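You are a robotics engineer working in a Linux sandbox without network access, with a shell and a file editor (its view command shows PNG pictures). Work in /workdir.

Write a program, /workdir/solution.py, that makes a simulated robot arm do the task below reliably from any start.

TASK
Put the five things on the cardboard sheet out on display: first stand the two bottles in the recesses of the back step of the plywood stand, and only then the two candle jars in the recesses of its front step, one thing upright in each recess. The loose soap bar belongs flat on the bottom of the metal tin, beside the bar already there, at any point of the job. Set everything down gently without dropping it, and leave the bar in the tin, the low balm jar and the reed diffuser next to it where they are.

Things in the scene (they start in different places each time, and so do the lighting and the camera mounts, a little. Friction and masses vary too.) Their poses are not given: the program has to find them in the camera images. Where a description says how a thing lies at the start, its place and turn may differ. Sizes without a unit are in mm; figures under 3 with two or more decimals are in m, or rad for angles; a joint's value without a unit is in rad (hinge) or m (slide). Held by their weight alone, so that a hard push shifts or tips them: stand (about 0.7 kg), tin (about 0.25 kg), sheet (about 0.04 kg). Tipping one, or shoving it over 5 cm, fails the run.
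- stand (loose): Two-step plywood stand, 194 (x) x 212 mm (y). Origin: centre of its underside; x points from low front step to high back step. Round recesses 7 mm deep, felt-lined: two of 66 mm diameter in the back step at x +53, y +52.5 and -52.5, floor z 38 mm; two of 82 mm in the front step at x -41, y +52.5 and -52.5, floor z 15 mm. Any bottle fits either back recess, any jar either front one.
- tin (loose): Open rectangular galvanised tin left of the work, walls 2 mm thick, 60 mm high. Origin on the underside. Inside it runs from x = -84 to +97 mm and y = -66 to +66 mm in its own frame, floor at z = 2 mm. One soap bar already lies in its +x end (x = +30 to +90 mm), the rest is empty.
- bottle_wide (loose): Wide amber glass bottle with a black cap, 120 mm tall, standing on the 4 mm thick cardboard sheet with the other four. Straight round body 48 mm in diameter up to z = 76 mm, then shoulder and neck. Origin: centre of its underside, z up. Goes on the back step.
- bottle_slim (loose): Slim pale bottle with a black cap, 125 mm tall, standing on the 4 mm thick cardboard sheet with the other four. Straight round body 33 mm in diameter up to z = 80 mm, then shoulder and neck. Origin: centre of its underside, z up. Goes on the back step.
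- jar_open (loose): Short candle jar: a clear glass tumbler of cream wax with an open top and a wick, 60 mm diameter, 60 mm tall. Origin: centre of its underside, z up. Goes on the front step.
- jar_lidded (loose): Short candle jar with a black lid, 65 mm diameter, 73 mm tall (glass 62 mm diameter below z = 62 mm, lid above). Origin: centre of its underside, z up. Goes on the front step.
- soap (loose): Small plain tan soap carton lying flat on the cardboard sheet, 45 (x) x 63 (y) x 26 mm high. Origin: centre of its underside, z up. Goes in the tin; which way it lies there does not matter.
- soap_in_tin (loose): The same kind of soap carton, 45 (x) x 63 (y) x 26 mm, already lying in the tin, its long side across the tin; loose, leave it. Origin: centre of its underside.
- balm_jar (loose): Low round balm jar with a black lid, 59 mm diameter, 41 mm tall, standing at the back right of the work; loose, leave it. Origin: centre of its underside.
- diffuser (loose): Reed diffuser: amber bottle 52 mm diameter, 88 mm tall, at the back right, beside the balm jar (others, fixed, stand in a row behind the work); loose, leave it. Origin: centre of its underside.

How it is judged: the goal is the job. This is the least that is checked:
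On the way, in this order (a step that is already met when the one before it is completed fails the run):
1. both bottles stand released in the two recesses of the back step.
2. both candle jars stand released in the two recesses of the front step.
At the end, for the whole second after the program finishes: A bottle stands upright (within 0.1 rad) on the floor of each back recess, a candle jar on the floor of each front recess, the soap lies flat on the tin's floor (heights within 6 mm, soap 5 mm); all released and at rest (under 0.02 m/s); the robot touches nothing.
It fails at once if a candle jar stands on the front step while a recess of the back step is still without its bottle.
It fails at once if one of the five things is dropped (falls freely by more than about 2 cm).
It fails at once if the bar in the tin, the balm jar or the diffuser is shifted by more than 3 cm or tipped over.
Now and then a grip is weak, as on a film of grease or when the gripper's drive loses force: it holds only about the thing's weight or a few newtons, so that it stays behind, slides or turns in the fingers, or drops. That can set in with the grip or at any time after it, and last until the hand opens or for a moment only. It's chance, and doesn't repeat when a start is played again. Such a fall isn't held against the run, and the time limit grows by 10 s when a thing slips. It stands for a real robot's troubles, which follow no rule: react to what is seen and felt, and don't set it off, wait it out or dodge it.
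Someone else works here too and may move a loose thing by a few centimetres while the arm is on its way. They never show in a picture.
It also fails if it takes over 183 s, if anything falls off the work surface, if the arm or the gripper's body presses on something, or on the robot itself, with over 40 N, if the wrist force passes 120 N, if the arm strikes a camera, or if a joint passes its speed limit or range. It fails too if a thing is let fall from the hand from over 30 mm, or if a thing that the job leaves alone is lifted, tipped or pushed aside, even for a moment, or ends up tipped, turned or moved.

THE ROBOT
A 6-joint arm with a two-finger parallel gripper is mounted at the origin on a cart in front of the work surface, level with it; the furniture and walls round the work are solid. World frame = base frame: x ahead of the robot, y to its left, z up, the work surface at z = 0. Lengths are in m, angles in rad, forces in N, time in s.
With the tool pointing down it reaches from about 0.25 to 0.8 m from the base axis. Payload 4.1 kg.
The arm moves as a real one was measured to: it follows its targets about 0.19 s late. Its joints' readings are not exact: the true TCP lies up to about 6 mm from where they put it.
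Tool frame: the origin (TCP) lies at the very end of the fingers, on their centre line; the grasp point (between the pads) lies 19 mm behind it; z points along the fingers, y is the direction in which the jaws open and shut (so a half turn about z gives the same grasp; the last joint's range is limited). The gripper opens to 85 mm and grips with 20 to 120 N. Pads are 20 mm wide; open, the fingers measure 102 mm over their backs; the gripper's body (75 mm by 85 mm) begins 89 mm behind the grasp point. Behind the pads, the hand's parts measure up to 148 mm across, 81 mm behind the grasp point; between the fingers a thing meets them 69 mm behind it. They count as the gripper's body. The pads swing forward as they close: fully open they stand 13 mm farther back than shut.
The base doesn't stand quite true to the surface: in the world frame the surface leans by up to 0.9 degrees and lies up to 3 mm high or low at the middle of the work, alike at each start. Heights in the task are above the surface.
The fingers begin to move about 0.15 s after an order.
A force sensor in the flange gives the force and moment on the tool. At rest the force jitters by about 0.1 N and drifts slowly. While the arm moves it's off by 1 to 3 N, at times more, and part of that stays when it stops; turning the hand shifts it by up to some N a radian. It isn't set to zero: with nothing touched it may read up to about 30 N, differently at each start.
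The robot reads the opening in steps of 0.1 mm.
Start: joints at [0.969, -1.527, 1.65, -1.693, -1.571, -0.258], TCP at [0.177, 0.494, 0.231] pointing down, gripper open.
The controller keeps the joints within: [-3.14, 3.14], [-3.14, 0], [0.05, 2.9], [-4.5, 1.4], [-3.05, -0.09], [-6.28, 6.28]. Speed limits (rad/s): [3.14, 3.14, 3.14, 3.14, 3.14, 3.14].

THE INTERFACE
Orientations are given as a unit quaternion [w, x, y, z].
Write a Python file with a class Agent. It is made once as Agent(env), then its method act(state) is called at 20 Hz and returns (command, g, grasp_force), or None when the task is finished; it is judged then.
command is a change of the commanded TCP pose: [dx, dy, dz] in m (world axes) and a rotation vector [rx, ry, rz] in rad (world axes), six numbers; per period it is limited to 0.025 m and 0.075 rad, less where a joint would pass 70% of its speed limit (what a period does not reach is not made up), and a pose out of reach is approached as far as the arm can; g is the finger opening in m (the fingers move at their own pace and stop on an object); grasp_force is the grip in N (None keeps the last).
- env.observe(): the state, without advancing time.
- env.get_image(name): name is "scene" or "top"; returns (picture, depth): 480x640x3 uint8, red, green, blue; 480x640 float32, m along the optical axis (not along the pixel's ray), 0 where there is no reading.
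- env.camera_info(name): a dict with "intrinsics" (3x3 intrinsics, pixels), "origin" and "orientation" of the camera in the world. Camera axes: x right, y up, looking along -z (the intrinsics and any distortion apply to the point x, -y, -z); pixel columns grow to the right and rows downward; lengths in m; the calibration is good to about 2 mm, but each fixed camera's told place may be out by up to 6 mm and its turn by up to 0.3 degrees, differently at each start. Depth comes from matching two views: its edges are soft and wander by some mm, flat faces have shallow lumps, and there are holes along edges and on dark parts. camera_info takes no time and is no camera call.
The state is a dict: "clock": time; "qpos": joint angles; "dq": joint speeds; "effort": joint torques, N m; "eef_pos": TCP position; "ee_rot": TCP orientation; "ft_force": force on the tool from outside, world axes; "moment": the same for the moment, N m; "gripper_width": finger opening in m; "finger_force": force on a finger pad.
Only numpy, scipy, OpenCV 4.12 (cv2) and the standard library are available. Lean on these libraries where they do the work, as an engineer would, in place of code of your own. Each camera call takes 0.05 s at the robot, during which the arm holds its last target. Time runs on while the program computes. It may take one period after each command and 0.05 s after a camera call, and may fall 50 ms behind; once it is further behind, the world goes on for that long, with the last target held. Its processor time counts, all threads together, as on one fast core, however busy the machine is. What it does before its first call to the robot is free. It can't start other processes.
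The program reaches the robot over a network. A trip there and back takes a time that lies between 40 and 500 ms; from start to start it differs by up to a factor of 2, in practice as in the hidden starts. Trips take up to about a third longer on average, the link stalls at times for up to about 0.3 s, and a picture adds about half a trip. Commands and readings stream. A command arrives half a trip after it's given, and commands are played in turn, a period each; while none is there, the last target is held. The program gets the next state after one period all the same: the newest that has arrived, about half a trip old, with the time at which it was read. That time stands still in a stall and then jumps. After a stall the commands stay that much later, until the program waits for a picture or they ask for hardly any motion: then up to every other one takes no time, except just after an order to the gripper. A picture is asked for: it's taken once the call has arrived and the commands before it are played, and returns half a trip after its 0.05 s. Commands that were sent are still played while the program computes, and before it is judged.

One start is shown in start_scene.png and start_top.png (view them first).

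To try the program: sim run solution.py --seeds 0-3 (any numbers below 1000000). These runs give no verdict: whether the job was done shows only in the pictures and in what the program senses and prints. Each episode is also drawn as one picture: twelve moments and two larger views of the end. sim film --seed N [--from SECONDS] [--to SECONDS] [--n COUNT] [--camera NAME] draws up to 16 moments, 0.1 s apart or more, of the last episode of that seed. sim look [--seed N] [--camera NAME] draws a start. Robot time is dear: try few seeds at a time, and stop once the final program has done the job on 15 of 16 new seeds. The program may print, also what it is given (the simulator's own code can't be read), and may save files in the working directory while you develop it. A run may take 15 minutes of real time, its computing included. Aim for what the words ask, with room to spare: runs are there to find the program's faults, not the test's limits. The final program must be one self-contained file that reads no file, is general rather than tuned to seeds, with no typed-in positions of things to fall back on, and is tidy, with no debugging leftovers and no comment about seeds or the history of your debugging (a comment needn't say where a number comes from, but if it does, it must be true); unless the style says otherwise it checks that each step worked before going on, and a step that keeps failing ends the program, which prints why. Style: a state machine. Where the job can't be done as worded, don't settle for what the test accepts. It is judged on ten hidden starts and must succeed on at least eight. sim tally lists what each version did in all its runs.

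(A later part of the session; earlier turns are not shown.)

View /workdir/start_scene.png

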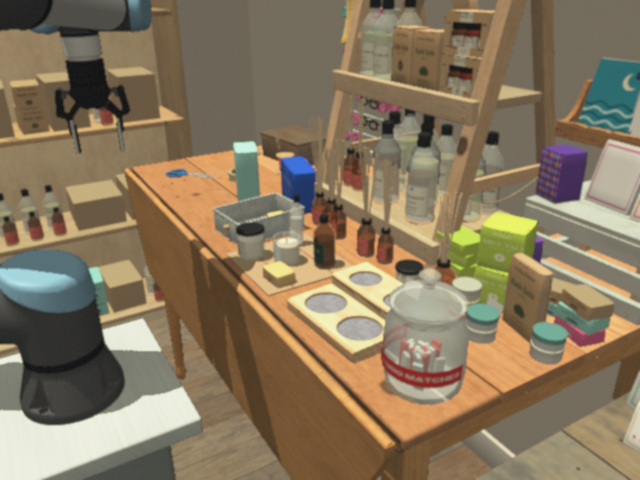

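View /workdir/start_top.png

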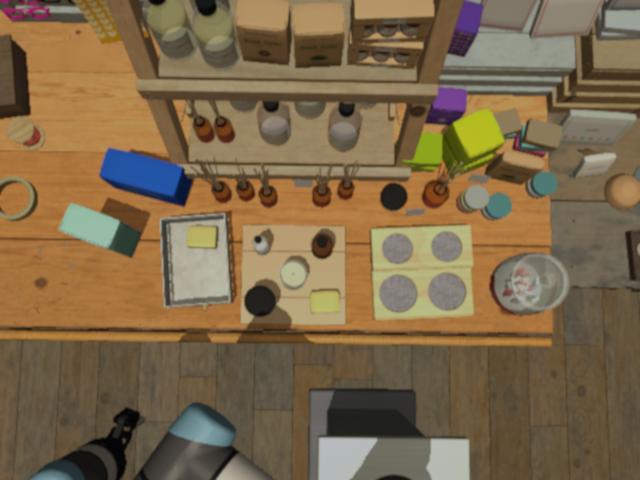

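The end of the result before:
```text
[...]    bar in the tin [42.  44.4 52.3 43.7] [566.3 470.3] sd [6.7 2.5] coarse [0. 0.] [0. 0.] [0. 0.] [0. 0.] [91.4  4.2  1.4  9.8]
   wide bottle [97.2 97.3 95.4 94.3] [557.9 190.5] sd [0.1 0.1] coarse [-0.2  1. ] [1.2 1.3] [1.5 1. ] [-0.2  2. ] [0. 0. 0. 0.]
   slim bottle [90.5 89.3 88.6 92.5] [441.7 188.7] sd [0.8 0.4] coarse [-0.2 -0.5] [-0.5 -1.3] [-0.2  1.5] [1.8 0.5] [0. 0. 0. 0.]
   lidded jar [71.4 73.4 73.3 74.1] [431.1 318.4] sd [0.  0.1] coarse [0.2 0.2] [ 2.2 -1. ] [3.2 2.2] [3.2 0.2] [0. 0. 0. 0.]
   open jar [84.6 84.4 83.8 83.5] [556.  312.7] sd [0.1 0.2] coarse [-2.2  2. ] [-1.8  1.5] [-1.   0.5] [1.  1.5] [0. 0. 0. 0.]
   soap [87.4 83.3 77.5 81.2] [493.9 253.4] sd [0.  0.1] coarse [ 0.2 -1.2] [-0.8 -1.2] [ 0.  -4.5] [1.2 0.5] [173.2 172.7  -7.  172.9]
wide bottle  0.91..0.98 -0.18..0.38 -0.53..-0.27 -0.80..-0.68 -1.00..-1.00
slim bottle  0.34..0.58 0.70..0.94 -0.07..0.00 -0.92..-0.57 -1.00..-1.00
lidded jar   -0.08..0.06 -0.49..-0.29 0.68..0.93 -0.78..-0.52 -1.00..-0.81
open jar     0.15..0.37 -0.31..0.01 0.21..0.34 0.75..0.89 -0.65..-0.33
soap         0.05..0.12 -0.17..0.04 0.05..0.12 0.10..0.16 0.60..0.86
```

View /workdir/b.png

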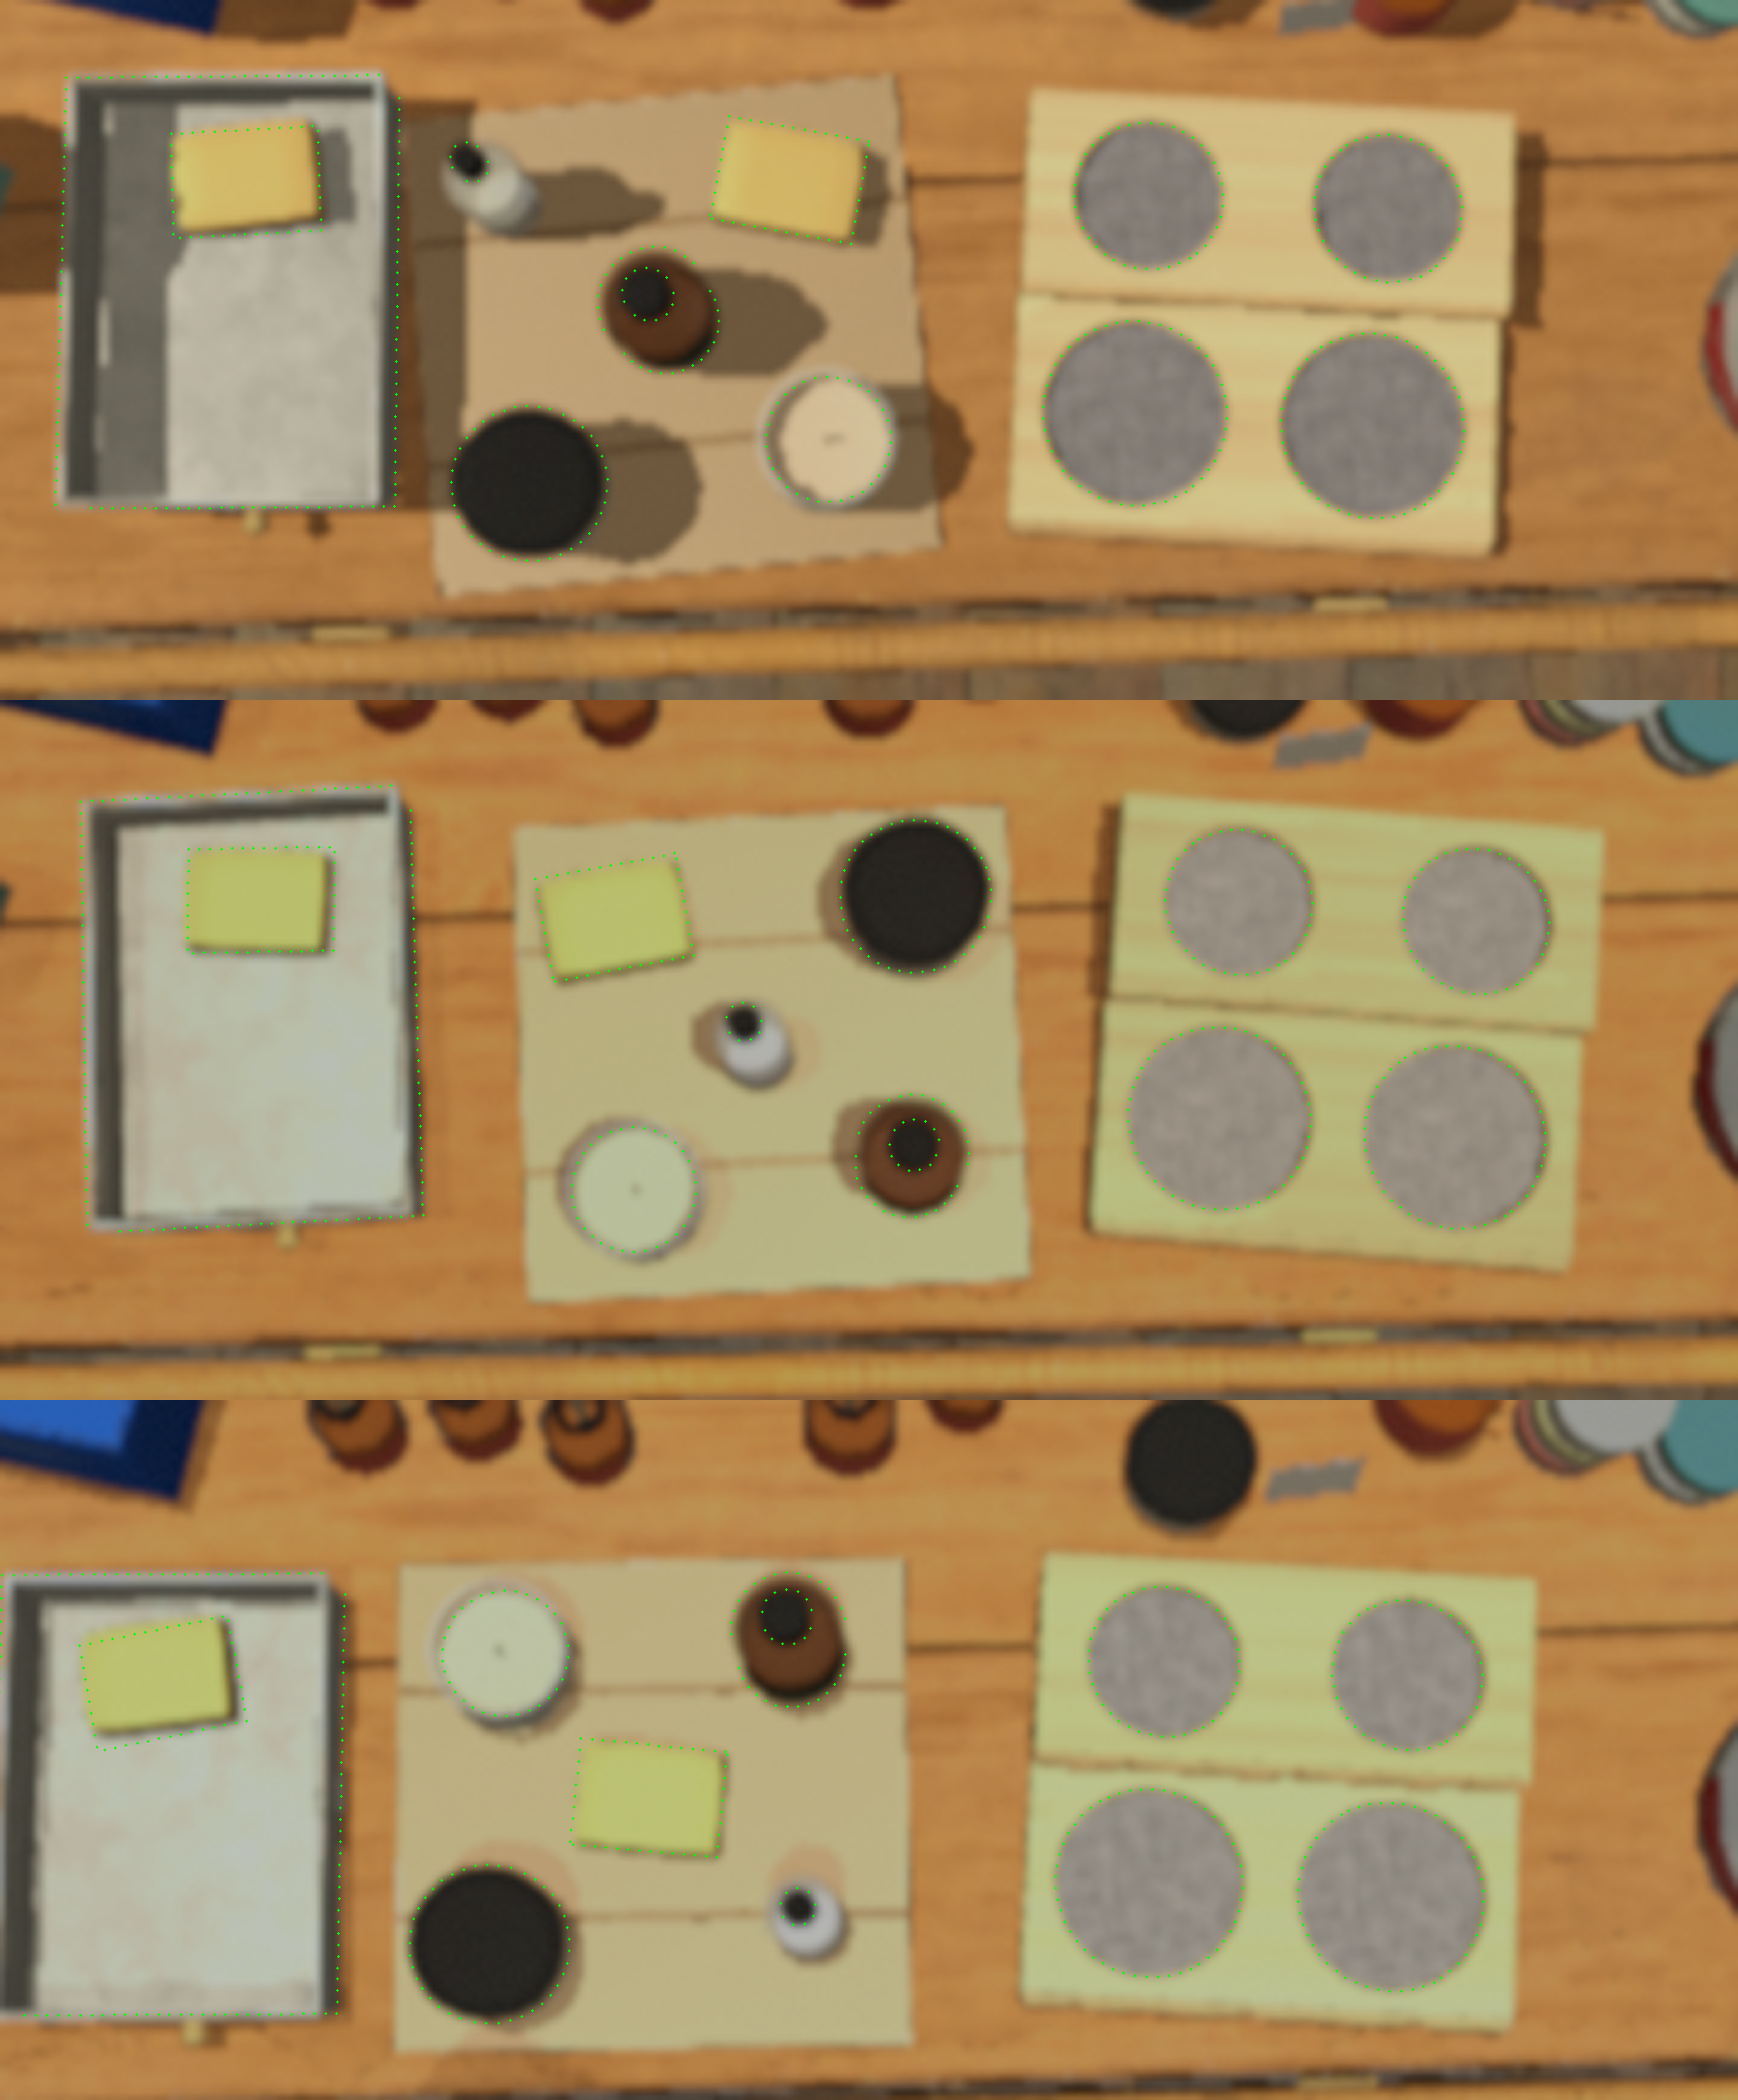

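```bash
cd /workdir; python3 - <<'E'
s=open('p1.py').read()
s=s[:s.index('class Scene:')]
s=s.replace("    return ring @ basis + (points.mean(0) @ sight) * sight","    return ring @ basis + np.quantile(points @ sight, 0.65) * sight")
s=s.replace('''    colours = cv2.cvtColor(view.picture.astype(np.float32) / 255, cv2.COLOR_RGB2Lab) * np.float32([1, 2, 2])
''','').replace("edge_contrast(view, colours, ","edge_contrast(view, ").replace("view.sample(colours, ","view.colour(")
s=s.replace('''    def sample(self, image, points):
        """An image's values at a two-dimensional array of points."""
        return cv2.remap(image, self.project(points)[0], None, cv2.INTER_LINEAR)
''','''    def colour(self, points):
        """Lightness and (doubled) hue values at a two-dimensional array of points."""
        return cv2.remap(self.lab, self.project(points)[0], None, cv2.INTER_LINEAR)
''').replace('''        self.picture, depth = env.get_image(name)
        info = env.camera_info(name)
''','''        picture, depth = env.get_image(name)
        info = env.camera_info(name)
        self.lab = cv2.cvtColor(np.float32(picture) / 255, cv2.COLOR_RGB2Lab) * np.float32([1, 2, 2])
''')
s=s.replace("TIN_BAR_END = ((0.030, -0.066), (0.090, 0.066))","TIN_BAR_END = ((0.028, -0.066), (0.097, 0.066))\nTIN_FREE_MIDDLE = (-0.025, 0.0)")
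s+='''class Scene:
    """Where everything is, kept up to date from the two cameras."""

    def __init__(self, env):
        self.env = env
        self.stand, self.tin = make_stand(), make_tin()
        self.bar_end = box((*TIN_BAR_END[0], 0), (*TIN_BAR_END[1], 0.028))[:, :3]
        self.things = make_things()
        self.corrections = {}
        self.furnishings = None     # what stood round the work at the start
        self.clutter = None         # points of all that is seen now and has no model

    def look(self, name):
        view = View(self.env, name, self.corrections.get(name, np.eye(4)))
        if name not in self.corrections:
            self.corrections[name] = view.levelling()
            view.correct(self.corrections[name])
        return view

    def bodies(self):
        return [self.stand, self.tin, *self.things]

    def clouds(self, without=None):
        return [apply(self.tin.pose, self.bar_end)] + [
            apply(body.pose, body.points) for body in self.bodies() if body is not without]

    def terrain(self, without=None):
        return Terrain(self.clutter, *self.clouds(without))

    def survey(self):
        """Locate everything in an unobstructed top view. Returns what is missing, or None."""
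        top = self.look("top")
        cloud = top.cloud()
        for holder in (self.stand, self.tin):
            if not self.find_holder(holder, [top], least=0.25):
                return holder
        missing = self.find_things(top, cloud)
        if missing is None:
            self.map_clutter(top, cloud)
        return missing

    def find_holder(self, holder, views, least):
        """Locate the stand or the tin: anywhere at first, later near where it was."""
        if holder.pose is None:
            places = np.r_[np.mean(WORK_AREA, axis=0), 0] + shifts(0.37, 0.010)
            places = places[inside(places, np.add(WORK_AREA, [[0.06], [-0.06]]))]
            angles = spaced(-0.4, 0.4, 0.08)
        else:
            places = holder.position + shifts(0.056, 0.007)
            angles = heading(holder.pose[:, 0]) + spaced(-0.24, 0.24, 0.08)
        _, pose = best_fit(views, holder, turn(np.outer(angles, UP)), places)
        holder.score, pose = polish(views, holder, pose, [UP])
        if holder.score < least:
            return False
        holder.pose = snap_to_edges(views[0], holder.edges, pose, may_turn=True)[1]
        return True

    def find_things(self, top, cloud):
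        """Locate the five things, standing or else fallen. Returns one that is missing, or None."""
        spots = cloud[::2, ::2]
        if self.furnishings is None:
            spots = spots[inside(spots, WORK_AREA)]
        else:
            spots = spots[inside(spots, TABLE_AREA)]
            spots = spots[self.furnishings.height(spots, 0.005) < 0.012]
        spots = spots[~inside(relative(self.tin.pose, spots), TIN_BAR_END) | (spots[:, 2] > 0.04)]
        support = Terrain(apply(self.stand.pose, self.stand.points))
        sought = list(self.things)
        for search in (find_standing, find_fallen):
            for thing in list(sought):
                ground = np.maximum(support.height(spots), SHEET)
                thing.score, pose = search(top, thing, spots, ground)
                if thing.score > 0.45:
                    thing.pose = pose
                    spots = spots[~thing.covers(spots, 0.004)]
                    sought.remove(thing)
        return sought[0] if sought else None

    def map_clutter(self, top, cloud):
        known = np.zeros(top.depth.shape, np.uint8)
        pixels = np.rint(top.project(np.vstack(self.clouds()))[0]).astype(int)
        known[tuple(np.clip(pixels[:, ::-1], 0, np.subtract(known.shape, 1)).T)] = 1
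        unknown = cv2.dilate(known, np.ones((11, 11), np.uint8)) == 0
        self.clutter = cloud[unknown & (cloud[..., 2] > 0.012) & (cloud[..., 0] > TABLE_AREA[0][0])]
        if self.furnishings is None:
            self.furnishings = Terrain(self.clutter)

    def align_side_camera(self):
        """Shift the side camera until it shows the bodies where the top camera found them."""
        side = self.look("scene")
        offsets = shifts(0.016, 0.001)
        scores = sum(agreement(side, body, body.pose[:3, :3], body.position + offsets)
                     for body in self.bodies())
        self.corrections["scene"][:3, 3] -= offsets[scores.argmax()]

    def follow_holder(self, holder, views):
        """Locate the stand or the tin past the arm, with what stands on it. True if it moved."""
        before = holder.pose
        self.find_holder(holder, views, least=0.12)
        motion = holder.pose @ np.linalg.inv(before)
        corners = holder.probes[:, :3]
        holder.shift = np.linalg.norm(apply(holder.pose, corners) - apply(before, corners), axis=1).max()
        if holder.shift < 0.006:
            holder.pose = before
            return False
        for thing in self.things:
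            if thing.done and self.holder_of(thing) is holder:
                thing.pose = motion @ thing.pose
        return True

    def holder_of(self, thing):
        return self.tin if thing.kind == "soap" else self.stand

    @staticmethod
    def has_moved(thing, views):
        """Whether the pictures fit a thing clearly better somewhere near than where it was."""
        rotations = [thing.pose[:3, :3]]
        here, _ = best_fit(views, thing, rotations, thing.position + shifts(0.004, 0.004))
        near, _ = best_fit(views, thing, rotations, thing.position + shifts(0.045, 0.005))
        thing.moved_scores = here, near
        return near > max(here, 0.05) + 0.15


def find_standing(top, thing, spots, ground):
    """The best (score, pose) of a thing the right way up, among seen spots and their ground."""
    rise = spots[:, 2] - ground
    near = (rise > 0.6 * thing.height) & (rise < thing.height + 0.015)
    if not near.any():
        return 0.0, None
    square = thing.kind == "soap"
    angles = spaced(0, np.pi, 0.2)[:-1] if square else [0]
    middles = np.column_stack([spots[near, :2], ground[near] + thing.height / 2])
    _, pose = best_fit([top], thing, turn(np.outer(angles, UP)), middles)
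    score, pose = polish([top], thing, pose, [UP] if square else [])
    return score, snap_to_edges(top, thing.edges, pose, may_turn=square)[1]


def find_fallen(top, thing, spots, ground):
    return 0.0, None


def slide_in_hand(side, thing, pose):
    """How far a held, upright thing hangs below the given pose, or None if that is hidden."""
    toward = unit((side.origin - pose[:3, 3]) * [1, 1, 0])
    points = (thing.points @ pose[:3, :3].T)[thing.points[:, 2] < 0.005 - thing.height / 2]
    front = pose[:3, 3] + (points @ toward).max() * toward - thing.height / 2 * UP
    drops = np.arange(-0.016, 0.050, 0.001)
    gap = side.gap(front - drops[:, None, None] * UP + np.outer([-0.004, 0, 0.004], np.cross(toward, UP)))
    thing.profile = np.nanmedian(gap, axis=1)
    return None


# --------------------------------------------------------------------------------- arm

POINTING_DOWN = np.diag([1.0, -1.0, -1.0])
FULL_OPENING = 0.085


def hand_pose(stance):
    """The tool pose of a stance: (x, y, z, lean about x, lean about y, spin about the tool)."""
    return pose_of(turn([*stance[3:5], 0]) @ turn(stance[5] * UP) @ POINTING_DOWN, stance[:3])


def stance_of(pose):
    lean = Rotation.align_vectors(pose[:3, 2], -UP)[0]
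    spin = heading(lean.inv().apply(pose[:3, 0]))
    return np.r_[pose[:3, 3], lean.as_rotvec()[:2], spin]


def raised(stance, height):
    return stance + np.r_[height * UP, 0, 0, 0]


def setback(opening):
    """How far behind the TCP the fingertips stand at an opening."""
    return 0.013 * (opening / FULL_OPENING) ** 2.7


@cache
def hand_points(opening):
    """Points on the outside of the gripper, in the tool frame."""
    inner, tip = opening / 2, -setback(opening)
    half = np.vstack([
        box((-0.011, inner, tip - 0.080), (0.011, inner + 0.0085, tip), 0.008),
        box((-0.011, inner, tip - 0.080), (0.011, inner + 0.012, tip - 0.045), 0.012),
        box((-0.018, inner, -0.160), (0.018, max(inner + 0.032, 0.062), tip - 0.080), 0.015)])[:, :3]
    body = lathe([(0, -0.250), (0.043, -0.250), (0.043, -0.108), (0, -0.108)], 0.018)[:, :3]
    return np.vstack([half, half * [1, -1, 1], body])


def wrist_is_free(pose, terrain):
    """Whether the arm reaches a tool pose with ease and its wrist stays above the obstacles."""
    along = pose[:3, 2]
    centre = pose[:3, 3] - 0.308 * along
    distance = np.linalg.norm(centre[:2])
    if distance < 0.2:
        return False
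    left = turn((heading(centre) - np.arcsin(0.133 / distance)) * UP) @ Y_AXIS
    middle = centre - 0.100 * unit(np.cross(along, left))
    forearm = middle - 0.133 * left
    if not 0.23 < np.linalg.norm(forearm - 0.163 * UP) < 0.78:
        return False
    joints = np.array([centre + 0.05 * along, centre, centre - 0.03 * along, middle,
                       (middle + forearm) / 2, forearm])
    return terrain.headroom(joints, 0.06) > 0.065


class Arm:
    """Moves the hand through stances of the work frame. Motions are generators of commands."""

    TURN_SPEED = 1.1

    def __init__(self, state):
        self.state = state
        self.commanded = self.reported()
        self.levelling = np.eye(4)
        self.offsets = np.zeros((2, 3))     # true minus reported TCP: at y = 0, and per m of y
        self.opening, self.grip = FULL_OPENING, None
        self.forces = deque(maxlen=16)

    def sense(self, state):
        self.state = state
        self.forces.append(np.asarray(state["ft_force"]))

    def reported(self):
        return pose_of(from_quaternion(self.state["ee_rot"]), self.state["eef_pos"])

    def to_work(self, pose):
        pose = self.levelling @ pose
        pose[:3, 3] += self.offsets[0] + self.offsets[1] * pose[1, 3]
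        return pose

    def to_robot(self, pose):
        position = pose[:3, 3] - self.offsets[0]
        position -= self.offsets[1] * position[1]
        return np.linalg.inv(self.levelling) @ pose_of(pose[:3, :3], position)

    @property
    def pose(self):
        """The measured tool pose."""
        return self.to_work(self.reported())

    @property
    def stance(self):
        """The commanded stance."""
        return stance_of(self.to_work(self.commanded))

    @property
    def width(self):
        return self.state["gripper_width"]

    def push(self):
        """The force that has come on in the last moments, free of the sensor's offset."""
        earlier = list(self.forces)[:max(len(self.forces) - 5, 1)]
        return self.forces[-1] - np.median(earlier, axis=0)

    def toward(self, pose):
        """The command that takes the target toward a tool pose."""
        goal = self.to_robot(pose)
        shift = goal[:3, 3] - self.commanded[:3, 3]
        rotvec = Rotation.from_matrix(goal[:3, :3] @ self.commanded[:3, :3].T).as_rotvec()
        command = np.r_[shift, rotvec] / max(1, np.linalg.norm(shift) / 0.024, np.linalg.norm(rotvec) / 0.07)
        self.commanded = pose_of(turn(command[3:]) @ self.commanded[:3, :3], self.commanded[:3, 3] + command[:3])
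        return command

    def wait(self, seconds):
        for _ in range(round(seconds / PERIOD)):
            yield np.zeros(6)

    def follow(self, stances, speed, alarm=None, settle=True):
        """Move smoothly through stances. Returns False if the alarm stopped the motion."""
        path = np.vstack([self.stance, stances])
        steps = np.diff(path, axis=0)
        times = np.r_[0, np.cumsum(1e-6 + np.maximum(np.linalg.norm(steps[:, :3], axis=1) / speed,
                                   np.linalg.norm(steps[:, 3:], axis=1) / self.TURN_SPEED))]
        ticks = np.arange(-3, times[-1] / PERIOD + 5) * PERIOD
        samples = np.column_stack([np.interp(ticks, times, column) for column in path.T])
        for _ in range(2):
            samples = ndimage.uniform_filter1d(samples, 5, axis=0, mode="nearest")
        for count, stance in enumerate(itertools.chain(samples, [path[-1]] * (40 if settle else 1))):
            yield self.toward(hand_pose(stance))
            if alarm and alarm():
                return False
            if count >= len(samples) and self.lag() < 0.001:
                break
        return True

    def lag(self):
        """How far the hand is from its target."""
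        difference = self.reported() - self.commanded
        return np.linalg.norm(difference[:3, 3]) + 0.05 * np.linalg.norm(difference[:3, :3])

    def recoil(self):
        """Take the target back to where the hand was last read, and let it come to rest there."""
        pose = self.pose
        for _ in range(12):
            yield self.toward(pose)

    def lower(self, expected, limit, alarm):
        """Go down, ever slower toward the expected height, until something is felt or the limit.

        The target leads the measured hand by little, which bounds the force at any delay.
        Returns the height of the contact, or None.
        """
        target = self.to_work(self.commanded)
        for _ in range(round(15 / PERIOD)):
            height = self.pose[2, 3]
            if self.push()[2] > 4:
                yield from self.recoil()
                return height
            if height < limit + 0.0005 or alarm():
                break
            lead = np.clip(0.0017 + 0.4 * (height - expected - 0.003), 0.0017, 0.016)
            target[2, 3] = min(target[2, 3], max(target[2, 3] - lead / 8, height - lead, limit))
            yield self.toward(target)
        return None

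    def set_fingers(self, opening, speed=0.15):
        """Order the fingers to an opening at a speed."""
        start = self.width
        for self.opening in spaced(start, opening, speed * PERIOD):
            yield np.zeros(6)

    def await_fingers(self):
        """Wait until the fingers have had time to start and have come to rest."""
        start = self.state["clock"]
        readings = []
        while self.state["clock"] < start + 2.5:
            yield np.zeros(6)
            now = self.state["clock"]
            readings.append((now, self.width))
            recent = [width for clock, width in readings if clock > now - 0.15]
            busy = abs(self.width - self.opening) > 0.002 and self.state["finger_force"] < 5
            if len(set(readings)) > 3 and np.ptp(recent) < 0.0003 and (not busy or now > start + 1.2):
                return


def locate_hand(top, pose):
    """The true minus the given TCP of an open hand whose axis points at the top camera.

    The cap of the wrist gives the height, the two dark knuckles beside it the place.
    """
    local = relative(pose, top.cloud())
    on_cap = (np.linalg.norm(local[..., :2], axis=-1) < 0.02) & (np.abs(local[..., 2] + 0.365) < 0.03)
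    if on_cap.sum() < 200:
        return None
    seen = pose_of(pose[:3, :3], apply(pose, (np.median(local[on_cap, 2]) + 0.365) * UP))
    edges = rectangle_edge((-0.0125, -0.073), (0.0125, 0.073), -0.095, -0.095)
    contrast, seen = snap_to_edges(top, edges[np.abs(edges[:, 1]) > 0.055], seen, reach=0.016, depth_limit=1)
    print("contrast", contrast)
    return seen[:3, 3] - pose[:3, 3] if contrast > 0.25 else None


# ---------------------------------------------------------------------------- planning

@dataclass
class Grasp:
    stance: np.ndarray
    width: float
    opening: float
    clearance: float


def candidate_grasps(thing, pose):
    """Tool poses and widths by which a thing at a pose may be held."""
    foot = pose[:3, 3] - thing.height / 2 * UP
    if thing.kind == "soap":
        along_x = heading(pose[:, 0]) + np.pi / 2
        options = [(along_x + k * np.pi / 2, 2 * SOAP_HALF[k % 2]) for k in range(4)]
    else:
        options = [(spin, thing.width) for spin in spaced(-np.pi / 2, np.pi / 2, 0.2)]
    for spin, width in options:
        yield hand_pose(np.r_[foot + (thing.tips - setback(width)) * UP, 0, 0, spin]), width


def plan_grasp(thing, pose, terrain):
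    """The grasp with the most room, or None."""
    best, best_merit = None, -np.inf
    for hand, width in candidate_grasps(thing, pose):
        opening = min(width + 0.030, FULL_OPENING)
        clearance = min(terrain.clearance(apply(hand, hand_points(w))) for w in (opening, width))
        stance = stance_of(hand)
        merit = clearance + (opening - width) / 2 - 0.001 * abs(stance[5])
        if clearance > 0 and merit > best_merit and wrist_is_free(hand, terrain):
            best, best_merit = Grasp(stance, width, opening, clearance), merit
    return best


def plan_release(goals, in_hand, opening, start, terrain):
    """Of the goal poses for a held thing, the (stance, goal) with the most room and least turning."""
    best, best_merit = None, -np.inf
    for goal in goals:
        hand = goal @ np.linalg.inv(in_hand)
        clearance = terrain.clearance(apply(hand, hand_points(opening)))
        stance = stance_of(hand)
        merit = (min(clearance, 0.015) - 0.002 * np.linalg.norm((stance - start)[3:])
                 - 0.005 * np.linalg.norm((stance - start)[:2]))
        if clearance > 0 and merit > best_merit and wrist_is_free(hand, terrain):
            best, best_merit = (stance, goal), merit
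    return best


def plan_carry(start, end, load, width, terrain):
    """Stances that take a load (points in the tool frame) low over the obstacles to above end."""
    count = int(max(np.linalg.norm((end - start)[:2]) / 0.010, np.linalg.norm((end - start)[3:]) / 0.1)) + 2
    share = np.linspace(0, 1, count)[:, None]
    straight = start + share * (end - start)
    turns = np.array([hand_pose(stance)[:3, :3].T for stance in straight])
    load, hand = load @ turns, hand_points(round(width, 3)) @ turns
    sideways = unit(np.cross(UP, end[:3] - start[:3] + 1e-6 * Y_AXIS))
    lowest_x, highest_x = min(start[0], end[0], 0.43), max(start[0], end[0], 0.56)
    best, best_cost = None, np.inf
    for bow in (0, -0.03, 0.03, -0.06, 0.06, -0.09, 0.09):
        path = straight.copy()
        path[:, :3] += bow * np.sin(np.pi * share) * sideways
        path[:, 0] = path[:, 0].clip(lowest_x, highest_x)
        at = path[:, None, :3]
        path[:, 2] += np.maximum(0.030 - terrain.headroom(at + load, 0.0125),
                                 0.012 - terrain.headroom(at + hand, 0.0100))
        run = np.r_[0, np.cumsum(np.linalg.norm(np.diff(path[:, :2], axis=0), axis=1) + 0.001)]
        path[:, 2] = (path[:, 2] - 1.2 * np.abs(run - run[:, None])).max(1)
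        cost = np.trapezoid(0.03 + path[:, 2] + load[..., 2].min(1), run)
        if cost < best_cost:
            best, best_cost = path, cost
    return best


# ----------------------------------------------------------------------- state machine

class State(Enum):
    FIRST_LOOK = auto()
    CALIBRATE = auto()
    SURVEY = auto()
    CHOOSE = auto()
    APPROACH = auto()
    GRIP = auto()
    LIFT = auto()
    CARRY = auto()
    SET_DOWN = auto()
    RELEASE = auto()
    SLIPPED = auto()
    WITHDRAW = auto()
    FINISHED = auto()


class GiveUp(Exception):
    """A step keeps failing."""


class Agent:
    """Each state is a method of its name: it yields commands and returns the next state."""

    TRAVEL_HEIGHT = 0.20    # the empty hand clears the bottles on the stand
    TRAVEL_SPEED = 0.35
    CARRY_SPEED = 0.17
    GRIP_FORCE = 35.0

    def __init__(self, env):
        self.env = env
        self.scene = Scene(env)
        self.arm = None
        self.state = State.FIRST_LOOK
        self.routine = self.first_look()
        self.setbacks = Counter()
        self.thing = self.grasp = self.in_hand = self.held_width = self.release_stance = self.goal = None

    def act(self, state):
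        self.arm = self.arm or Arm(state)
        self.arm.sense(state)
        while self.state is not State.FINISHED:
            try:
                return next(self.routine), self.arm.opening, self.GRIP_FORCE
            except StopIteration as ended:
                self.enter(ended.value)
            except GiveUp as reason:
                print(f"Giving up: {reason}")
                self.enter(State.FINISHED)
        return None

    def enter(self, state):
        self.state = state
        if state is not State.FINISHED:
            self.routine = getattr(self, state.name.lower())()

    def note(self, text):
        print(f"{self.arm.state['clock']:6.1f} s  {text}")

    def retry(self, trouble, state, limit=4):
        """Note a failed step and go to a state, unless it has failed too often."""
        self.note(trouble)
        self.setbacks[trouble] += 1
        if self.setbacks[trouble] >= limit:
            raise GiveUp(f"{trouble} ({limit} times)")
        return state

    def bumped(self):
        return np.linalg.norm(self.arm.push()) > 10

    def slipping(self):
        return abs(self.arm.width - self.held_width) > 0.002

    def travel(self, stance):
        """Move the empty hand up, across and down to a stance."""
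        start = self.arm.stance
        height = max(self.TRAVEL_HEIGHT, stance[2])
        path = [raised(start, max(height - start[2], 0)), raised(stance, height - stance[2]), stance]
        yield from self.arm.follow(path, self.TRAVEL_SPEED)

    def both_views(self):
        return [self.scene.look("top"), self.scene.look("scene")]

    # The states.

    def first_look(self):
        """Map the scene from the start pose, which hides none of it."""
        yield from self.arm.wait(PERIOD)
        missing = self.scene.survey()
        if missing:
            return self.retry(f"cannot find the {missing.name}", State.FIRST_LOOK)
        self.scene.align_side_camera()
        self.arm.levelling = self.scene.corrections["top"]
        self.camera_origin = apply(self.arm.levelling, self.env.camera_info("top")["origin"])
        return State.CALIBRATE

    def calibrate(self):
        """Show the hand to the top camera at both ends of the work to learn where it truly is."""
        x = 0.48 - 0.02 * self.setbacks.total()
        places, offsets = (0.32, -0.02), []
        for y in places:
            position = np.array([x, y, 0.17])
            lean = Rotation.align_vectors(position - self.camera_origin, -UP)[0].as_rotvec()
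            across_wrist = heading(position) - np.arcsin(0.133 / np.hypot(x, y))
            yield from self.arm.follow(np.r_[position, lean[:2], across_wrist], self.TRAVEL_SPEED)
            top = self.scene.look("top")
            self.arm.sense(self.env.observe())
            offsets.append(locate_hand(top, self.arm.pose))
        print(offsets)
        if any(offset is None for offset in offsets) or np.abs(offsets[0] - offsets[1]).max() > 0.006:
            return self.retry("cannot locate the hand in the top view", State.CALIBRATE)
        self.arm.offsets = np.polynomial.polynomial.polyfit(places, offsets, 1)
        return State.SURVEY

    def survey(self):
        """Step out of the top camera's way, locate everything and check what was set down."""
        y = np.clip(self.arm.stance[1], 0.10, 0.30)
        yield from self.travel(np.array([0.29, y, self.TRAVEL_HEIGHT, 0, 0, 0]))
        missing = self.scene.survey()
        if missing:
            return self.retry(f"cannot find the {missing.name}", State.SURVEY)
        for thing in self.scene.things:
            if thing.left_at is not None:
                at = relative(self.scene.holder_of(thing).pose, thing.position)
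                off = np.linalg.norm((at - thing.left_at)[:2])
                thing.done = thing.upright and off < (0.015 if thing.kind == "soap" else 0.007)
                self.note(f"the {thing.name} is {'in place' if thing.done else 'not in place'}, {1000 * off:.1f} mm from where it was meant to go {(at - thing.left_at)*1000}")
                thing.left_at = None
        return State.CHOOSE

    def choose(self):
        """Pick the next thing and its grasp: bottles before jars, the soap when there is room."""
        yield from ()
        waiting = [thing for thing in self.scene.things if not thing.done]
        if not waiting:
            self.note("all five things are in place")
            return State.FINISHED
        if any(thing.kind == "bottle" for thing in waiting):
            waiting = [thing for thing in waiting if thing.kind != "jar"]
        options = [(thing, plan_grasp(thing, thing.pose, self.scene.terrain(thing))) for thing in waiting]
        options = [(thing, grasp) for thing, grasp in options if grasp]
        if not options:
            return self.retry(f"no room to grip the {waiting[0].name}", State.SURVEY)

        def merit(option):
            thing, grasp = option
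            distance = np.linalg.norm(thing.position - self.scene.stand.position)
            return min(grasp.clearance, 0.010), thing.kind == "soap", -distance

        self.thing, self.grasp = max(options, key=merit)
        return State.APPROACH

    def approach(self):
        """Come down to just above the thing, checking on the way that nothing has been moved."""
        arm, scene, thing, grasp = self.arm, self.scene, self.thing, self.grasp
        top = apply(thing.pose, thing.points)[:, 2].max()
        low = top + 0.012 - setback(grasp.opening)
        high = scene.terrain().height(grasp.stance[:3], 0.09) + 0.012
        arm.opening = grasp.opening
        for height in [high, low] if high > low + 0.03 else [max(high, low)]:
            stance = raised(grasp.stance, height - grasp.stance[2])
            if height >= high:
                yield from self.travel(stance)
            elif not (yield from arm.follow(stance, 0.10, self.bumped)):
                yield from arm.recoil()
                return self.retry(f"met something above the {thing.name}", State.WITHDRAW)
            views = self.both_views()
            moved = [holder for holder in (scene.stand, scene.tin) if scene.follow_holder(holder, views)]
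            moved += [other for other in scene.things if not other.done and scene.has_moved(other, views)]
            self.debug_check()
            if moved:
                return self.retry(f"the {moved[0].name} has been moved", State.WITHDRAW, limit=6)
        return State.GRIP

    def debug_check(self):
        pass

    def grip(self):
        """Reach round the thing, slowly past its top, and close the fingers on it."""
        arm, thing, grasp = self.arm, self.thing, self.grasp
        top = apply(thing.pose, thing.points)[:, 2].max() - setback(grasp.opening)
        legs = [(top + 0.010, 0.08), (top - 0.005, 0.025), (grasp.stance[2], 0.06)]
        if thing.kind == "bottle":
            legs = [(grasp.stance[2], 0.06)]
        for height, speed in legs:
            stance = raised(grasp.stance, max(height - grasp.stance[2], 0))
            if stance[2] < arm.stance[2] - 0.003 or height == grasp.stance[2]:
                if not (yield from arm.follow(stance, speed, lambda: np.linalg.norm(arm.push()) > 6, settle=height == grasp.stance[2])):
                    yield from arm.recoil()
                    return self.retry(f"met something beside the {thing.name}", State.WITHDRAW)
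        yield from arm.set_fingers(grasp.width - 0.004, speed=0.06)
        arm.opening = 0.0
        yield from arm.await_fingers()
        self.held_width = arm.width
        self.note(f"width {arm.width} force {arm.state['finger_force']}")
        if abs(arm.width - grasp.width) > 0.004:
            return self.retry(f"the fingers did not close squarely on the {thing.name}", State.RELEASE)
        self.in_hand = np.linalg.inv(hand_pose(grasp.stance)) @ thing.pose
        return State.LIFT

    def lift(self):
        """Raise the thing a little and check that it came along."""
        arm = self.arm
        if not (yield from arm.follow(raised(arm.stance, 0.032), 0.08, self.slipping)):
            return State.SLIPPED
        slide_in_hand(self.scene.look("scene"), self.thing, arm.pose @ self.in_hand)
        self.debug_check()
        return State.CARRY

    def goals(self):
        """The poses in which the held thing may be left."""
        thing, scene = self.thing, self.scene
        if thing.kind == "soap":
            feet, step = [(*TIN_FREE_MIDDLE, TIN_FLOOR)], np.pi / 2
        else:
            others = [relative(scene.stand.pose, other.position)[:2] for other in scene.things if other is not thing]
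            feet = [(*recess.centre, recess.floor) for recess in RECESSES if recess.kind == thing.kind
                    and np.linalg.norm(np.subtract(others, recess.centre), axis=1).min() > 0.06]
            if len(feet) > 1:
                # The far recess first, so that the second thing need not pass over the first.
                feet = [max(feet, key=lambda foot: np.linalg.norm(apply(scene.stand.pose, foot) - thing.position))]
            step = np.pi / 12
        return [scene.holder_of(thing).pose @ pose_of(turn(angle * UP), foot + thing.height / 2 * UP)
                for foot in feet for angle in np.arange(0, 2 * np.pi, step)]

    def carry(self):
        """Take the thing to above its place, and check that the place is still there."""
        arm, scene, thing = self.arm, self.scene, self.thing
        terrain = scene.terrain(thing)
        start = arm.stance
        plan = plan_release(self.goals(), self.in_hand, self.release_opening(), start, terrain)
        if plan is None:
            raise GiveUp(f"no room to set the {thing.name} down")
        self.release_stance, self.goal = plan
        load = apply(self.in_hand, thing.probes[:500, :3])
        path = plan_carry(start, self.release_stance, load, self.held_width, terrain)
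        if not (yield from arm.follow(path, self.CARRY_SPEED, lambda: self.slipping() or self.bumped())):
            return State.SLIPPED
        views = self.both_views()
        arm.sense(self.env.observe())
        if self.slipping():
            return State.SLIPPED
        holder = scene.holder_of(thing)
        moved = scene.follow_holder(holder, views)
        slide_in_hand(views[1], thing, arm.pose @ self.in_hand)
        self.debug_check()
        if moved:
            return self.retry(f"the {holder.name} has been moved", State.CARRY, limit=6)
        return State.SET_DOWN

    def release_opening(self):
        return min(self.grasp.width + 0.018, FULL_OPENING)

    def set_down(self):
        """Lower the thing until it is felt to stand."""
        arm, thing = self.arm, self.thing
        expected = self.release_stance[2]
        contact = yield from arm.lower(expected, expected - 0.005, self.slipping)
        if self.slipping():
            return State.SLIPPED
        self.note(f"contact {contact and (contact - expected) * 1000}")
        thing.left_at = relative(self.scene.holder_of(thing).pose, self.goal[:3, 3])
        return State.RELEASE

    def release(self):
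        """Open the fingers enough to free the thing."""
        yield from self.arm.set_fingers(self.release_opening(), speed=0.06)
        yield from self.arm.await_fingers()
        return State.WITHDRAW

    def slipped(self):
        """The grip has changed: stop, and set down whatever is still between the fingers."""
        arm = self.arm
        yield from arm.wait(0.6)
        self.note(f"slip, width {arm.width}")
        if arm.width > 0.004:
            self.held_width = arm.width
            yield from arm.lower(arm.pose[2, 3] - 0.02, 0.02, lambda: arm.width < 0.004)
        return self.retry(f"the {self.thing.name} slipped", State.RELEASE)

    def withdraw(self):
        """Draw the hand straight up until it is clear of the thing."""
        arm = self.arm
        yield from arm.follow(raised(arm.stance, 0.05), 0.15, settle=False)
        return State.SURVEY
'''
s=s.replace("from enum import Enum, auto","from enum import Enum, auto\nfrom functools import cache")
s=s.replace("def edge_contrast(view, edges, pose, offsets):","def edge_contrast(view, edges, pose, offsets, depth_limit):").replace("[0] < -0.030","[0] < -depth_limit").replace("may_turn=False):","may_turn=False, depth_limit=0.03):").replace("edges, p, offsets)","edges, p, offsets, depth_limit)")
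# order of search: the wide bottle before the slim one
open('solution.py','w').write(s)
E
cat > hooks.py <<'E'

# ---- development logging
import pickle, os, time, traceback, warnings
warnings.simplefilter('ignore')
np.set_printoptions(precision=1, suppress=True, linewidth=250)
class RecEnv:
    def __init__(s, env, ag): s.env=env; s.ag=ag; s.shots=[]
    def observe(s): return s.env.observe()
    def camera_info(s,n): return s.env.camera_info(n)
    def get_image(s,n):
        im=s.env.get_image(n); a=s.ag
        s.shots.append(dict(name=n,im=im,st=s.env.observe(),state=a.state.name,thing=a.thing and a.thing.name,
            poses={b.name:None if b.pose is None else b.pose.copy() for b in a.scene.bodies()},
            held=None if a.in_hand is None else a.arm.pose@a.in_hand, hand=a.arm.pose))
        return im
Base=Agent
class Agent(Base):
    def __init__(s,env):
        s.rec=RecEnv(env,s); super().__init__(s.rec); s.log=[]
    def enter(s,st):
        if VERBOSE: print('  %.1f'%s.env.observe()['clock'],st.name,s.thing and s.thing.name)
        super().enter(st)
    def debug_check(s):
        if not VERBOSE: return
        sc=s.scene
        if s.state.name=='APPROACH':
            print('     ',[(b.name,'%.2f %.1f'%(b.score,1e3*b.shift)) for b in(sc.stand,sc.tin)],[(t.name,'%.2f %.2f'%t.moved_scores) for t in sc.things if not t.done])
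        else:
            b=sc.holder_of(s.thing);print('     ',b.name,'%.2f %.1f'%(b.score,1e3*b.shift))
    def act(s,st):
        try: r=super().act(st)
        except Exception: print(traceback.format_exc()); r=None
        s.log.append((dict(st),s.state.name,s.arm.to_work(s.arm.commanded),s.arm.pose,s.arm.opening,s.thing and s.thing.name))
        if r is None or st['clock']>200:
            key=int(s.env.camera_info('top')['origin'][0]*1e6); print('key',key)
            pickle.dump(dict(log=s.log,shots=s.rec.shots,info={n:s.env.camera_info(n) for n in('top','scene')},corr=s.scene.corrections),open(f'data/run_{key}.pkl','wb'))
            return None
        return r
VERBOSE=True
E
cat solution.py hooks.py > dev.py; sim run dev.py --seeds 0-1
```

```text
seed 0: stopped at 110.56 s: the program stopped with an error, or used up its computing time (110.56 s, 5.56 s of it while the program computed)
  peaks (forces smoothed over 0.04 s; joint_speed as a share of its limit): {'wrist_N': 17.75, 'joint_speed': 0.36}
  printed:
    Traceback (most recent call last):
      File "/workdir/dev.py", line 1142, in act
        pickle.dump(dict(log=s.log,shots=s.rec.shots,info={n:s.env.camera_info(n) for n in('top','scene')},corr=s.scene.corrections),open(f'data/run_{key}.pkl','wb'))
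        ~~~~~~~~~~~^^^^^^^^^^^^^^^^^^^^^^^^^^^^^^^^^^^^^^^^^^^^^^^^^^^^^^^^^^^^^^^^^^^^^^^^^^^^^^^^^^^^^^^^^^^^^^^^^^^^^^^^^^^^^^^^^^^^^^^^^^^^^^^^^^^^^^^^^^^^^^^^^^^
    OSError: [Errno 27] File too large
      1.1 CALIBRATE None
    contrast 0.5807094
    contrast 0.47172147
    [array([ 0., -0., -0.]), array([ 0., -0., -0.])]
      5.5 SURVEY None
      7.8 CHOOSE None
      7.9 APPROACH soap
          [('stand', '0.69 0.0'), ('tin', '0.54 0.2')] [('wide bottle', '0.03 0.03'), ('slim bottle', '0.80 0.80'), ('lidded jar', '0.36 0.36'), ('open jar', '0.70 0.68'), ('soap', '0.30 0.30')]
          [('stand', '0.60 0.1'), ('tin', '0.49 0.5')] [('wide bottle', '0.04 0.04'), ('slim bottle', '0.78 0.78'), ('lidded jar', '0.39 0.39'), ('open jar', '0.57 0.57'), ('soap', '0.11 0.11')]
      13.8 GRIP soap
      16.9 s  width 0.043206 force 35.862507820129395
      16.9 LIFT soap
          tin 0.49 0.5
      18.3 CARRY soap
          tin 0.24 3.0
      23.3 SET_DOWN soap
      27.5 s  contact 0.5471246293655462
      27.5 RELEASE soap
      28.4 WITHDRAW soap
      29.2 SURVEY soap
      33.4 s  the soap is in place, 1.9 mm from where it was meant to go [-1.5 -1.2  2. ]
      33.9 CHOOSE soap
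      34.0 APPROACH slim bottle
          [('stand', '0.69 0.3'), ('tin', '0.48 0.5')] [('wide bottle', '0.37 0.37'), ('slim bottle', '0.41 0.41'), ('lidded jar', '0.44 0.44'), ('open jar', '0.67 0.66')]
      36.9 GRIP slim bottle
      40.1 s  width 0.030666000000000002 force 35.32798614964122
      40.1 LIFT slim bottle
          stand 0.69 0.3
      41.5 CARRY slim bottle
          stand 0.33 3.5
      44.9 SET_DOWN slim bottle
      47.3 s  contact 5.255029348204085
      47.3 RELEASE slim bottle
      48.2 WITHDRAW slim bottle
      49.0 SURVEY slim bottle
      50.9 s  the slim bottle is in place, 1.6 mm from where it was meant to go [ 0.7  1.5 -0. ]
      51.5 CHOOSE slim bottle
      51.5 APPROACH wide bottle
          [('stand', '0.74 0.0'), ('tin', '0.46 0.5')] [('wide bottle', '0.20 0.18'), ('lidded jar', '0.53 0.53'), ('open jar', '0.69 0.68')]
      54.8 GRIP wide bottle
      58.0 s  width 0.045258 force 35.93813178827986
      58.0 LIFT wide bottle
          stand 0.74 0.0
      59.5 CARRY wide bottle
          stand 0.37 0.1
      63.1 SET_DOWN wide bottle
      66.5 s  contact 0.17884788627260673
      66.5 RELEASE wide bottle
      67.4 WITHDRAW wide bottle
      68.2 SURVEY wide bottle
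      70.0 s  the wide bottle is in place, 1.0 mm from where it was meant to go [ 0.8 -0.7 -0. ]
      70.6 CHOOSE wide bottle
      70.7 APPROACH open jar
          [('stand', '0.64 0.1'), ('tin', '0.46 0.0')] [('lidded jar', '0.37 0.37'), ('open jar', '0.27 0.27')]
      73.8 GRIP open jar
      77.5 s  width 0.057114000000000005 force 37.37489684674074
      77.5 LIFT open jar
          stand 0.64 0.1
      79.2 CARRY open jar
          stand 0.34 0.6
      82.9 SET_DOWN open jar
      85.8 s  contact 2.501427619621181
      85.8 RELEASE open jar
      86.9 WITHDRAW open jar
      87.7 SURVEY open jar
      89.5 s  the open jar is in place, 4.3 mm from where it was meant to go [ 2.4 -3.6 -0. ]
      90.0 CHOOSE open jar
      90.0 APPROACH lidded jar
          [('stand', '0.57 0.1'), ('tin', '0.42 1.0')] [('lidded jar', '0.45 0.45')]
          [('stand', '0.51 0.0'), ('tin', '0.42 0.9')] [('lidded jar', '0.35 0.35')]
      95.4 GRIP lidded jar
      98.7 s  width 0.061446 force 35.31013712083222
      98.7 LIFT lidded jar
          stand 0.51 0.0
      100.1 CARRY lidded jar
          stand 0.37 1.2
      103.3 SET_DOWN lidded jar
     106.6 s  contact 0.4215340299270412
      106.6 RELEASE lidded jar
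      107.5 WITHDRAW lidded jar
      108.3 SURVEY lidded jar
     109.9 s  the lidded jar is in place, 2.8 mm from where it was meant to go [ 0.8 -2.6 -0. ]
      110.5 CHOOSE lidded jar
     109.9 s  all five things are in place
      110.5 FINISHED lidded jar
    key 390858
seed 1: stopped at 106.44 s: the program stopped with an error, or used up its computing time (106.44 s, 5.67 s of it while the program computed)
  peaks (forces smoothed over 0.04 s; joint_speed as a share of its limit): {'wrist_N': 13.54, 'joint_speed': 0.3}
  printed:
    Traceback (most recent call last):
      File "/workdir/dev.py", line 1142, in act
        pickle.dump(dict(log=s.log,shots=s.rec.shots,info={n:s.env.camera_info(n) for n in('top','scene')},corr=s.scene.corrections),open(f'data/run_{key}.pkl','wb'))
        ~~~~~~~~~~~^^^^^^^^^^^^^^^^^^^^^^^^^^^^^^^^^^^^^^^^^^^^^^^^^^^^^^^^^^^^^^^^^^^^^^^^^^^^^^^^^^^^^^^^^^^^^^^^^^^^^^^^^^^^^^^^^^^^^^^^^^^^^^^^^^^^^^^^^^^^^^^^^^^
    OSError: [Errno 27] File too large
      1.1 CALIBRATE None
    contrast 0.67719334
    contrast 0.70593596
    [array([-0.,  0., -0.]), array([-0.,  0., -0.])]
      5.4 SURVEY None
      7.5 CHOOSE None
      7.6 APPROACH soap
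          [('stand', '0.66 0.0'), ('tin', '0.51 0.7')] [('wide bottle', '0.47 0.47'), ('slim bottle', '0.65 0.65'), ('lidded jar', '0.69 0.69'), ('open jar', '0.55 0.54'), ('soap', '0.09 0.09')]
          [('stand', '0.65 0.2'), ('tin', '0.51 0.8')] [('wide bottle', '0.43 0.43'), ('slim bottle', '0.66 0.66'), ('lidded jar', '0.69 0.69'), ('open jar', '0.54 0.53'), ('soap', '0.05 0.07')]
      12.5 GRIP soap
      15.3 s  width 0.06099 force 39.07130777835846
      15.3 LIFT soap
          tin 0.51 0.8
      16.7 CARRY soap
          tin 0.23 4.7
      22.2 SET_DOWN soap
      26.6 s  contact -2.6765953017448076
      26.6 RELEASE soap
      27.6 WITHDRAW soap
      28.3 SURVEY soap
      30.4 s  the soap is in place, 1.7 mm from where it was meant to go [ 0.9 -1.4  2. ]
      31.0 CHOOSE soap
      31.1 APPROACH slim bottle
          [('stand', '0.65 0.0'), ('tin', '0.51 0.4')] [('wide bottle', '0.46 0.46'), ('slim bottle', '0.26 0.24'), ('lidded jar', '0.34 0.34'), ('open jar', '0.12 0.12')]
      33.9 GRIP slim bottle
      37.0 s  width 0.030666000000000002 force 35.278079912868634
      37.0 LIFT slim bottle
          stand 0.65 0.0
      38.4 CARRY slim bottle
          stand 0.26 10.8
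      41.5 s  the stand has been moved
      41.6 CARRY slim bottle
          stand 0.26 11.4
      42.9 s  the stand has been moved
      43.0 CARRY slim bottle
          stand 0.25 2.8
      44.4 SET_DOWN slim bottle
      47.8 s  contact -0.8744430075631054
      47.8 RELEASE slim bottle
      48.6 WITHDRAW slim bottle
      49.4 SURVEY slim bottle
      51.2 s  the slim bottle is in place, 2.2 mm from where it was meant to go [ 2.   0.9 -0. ]
      51.7 CHOOSE slim bottle
      51.7 APPROACH wide bottle
          [('stand', '0.61 0.3'), ('tin', '0.47 0.0')] [('wide bottle', '0.50 0.50'), ('lidded jar', '0.71 0.71'), ('open jar', '0.51 0.50')]
      54.6 GRIP wide bottle
      57.9 s  width 0.045486000000000006 force 34.76431867049541
      57.9 LIFT wide bottle
          stand 0.61 0.3
      59.3 CARRY wide bottle
          stand 0.31 0.8
      63.1 SET_DOWN wide bottle
      66.4 s  contact -0.44527396088339666
      66.4 RELEASE wide bottle
      67.2 WITHDRAW wide bottle
      68.0 SURVEY wide bottle
      69.8 s  the wide bottle is in place, 0.6 mm from where it was meant to go [-0.6  0.1 -0. ]
      70.4 CHOOSE wide bottle
      70.5 APPROACH lidded jar
          [('stand', '0.52 1.1'), ('tin', '0.45 0.2')] [('lidded jar', '0.31 0.31'), ('open jar', '0.38 0.36')]
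      72.9 GRIP lidded jar
      76.7 s  width 0.061332000000000005 force 34.89423229533713
      76.7 LIFT lidded jar
          stand 0.52 1.1
      78.0 CARRY lidded jar
          stand 0.31 1.3
      81.0 SET_DOWN lidded jar
      84.4 s  contact -0.2554947936187907
      84.4 RELEASE lidded jar
      85.3 WITHDRAW lidded jar
      86.1 SURVEY lidded jar
      87.8 s  the lidded jar is in place, 1.1 mm from where it was meant to go [-0.1 -1.1 -0. ]
      88.3 CHOOSE lidded jar
      88.3 APPROACH open jar
          [('stand', '0.50 0.5'), ('tin', '0.43 0.0')] [('open jar', '0.29 0.28')]
      91.4 GRIP open jar
      95.1 s  width 0.05757 force 36.85554267423868
      95.1 LIFT open jar
          stand 0.50 0.5
      96.5 CARRY open jar
          stand 0.28 2.2
      99.2 SET_DOWN open jar
     102.5 s  contact -0.6576806885958131
      102.5 RELEASE open jar
      103.4 WITHDRAW open jar
      104.2 SURVEY open jar
     105.9 s  the open jar is in place, 1.0 mm from where it was meant to go [ 0.2  1.  -0. ]
      106.4 CHOOSE open jar
     105.9 s  all five things are in place
      106.4 FINISHED open jar
    key 390601
seed 0 drawn, picture: /workdir/pics/film_15_0.png
seed 1 drawn, picture: /workdir/pics/film_15_1.png
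2 run
```

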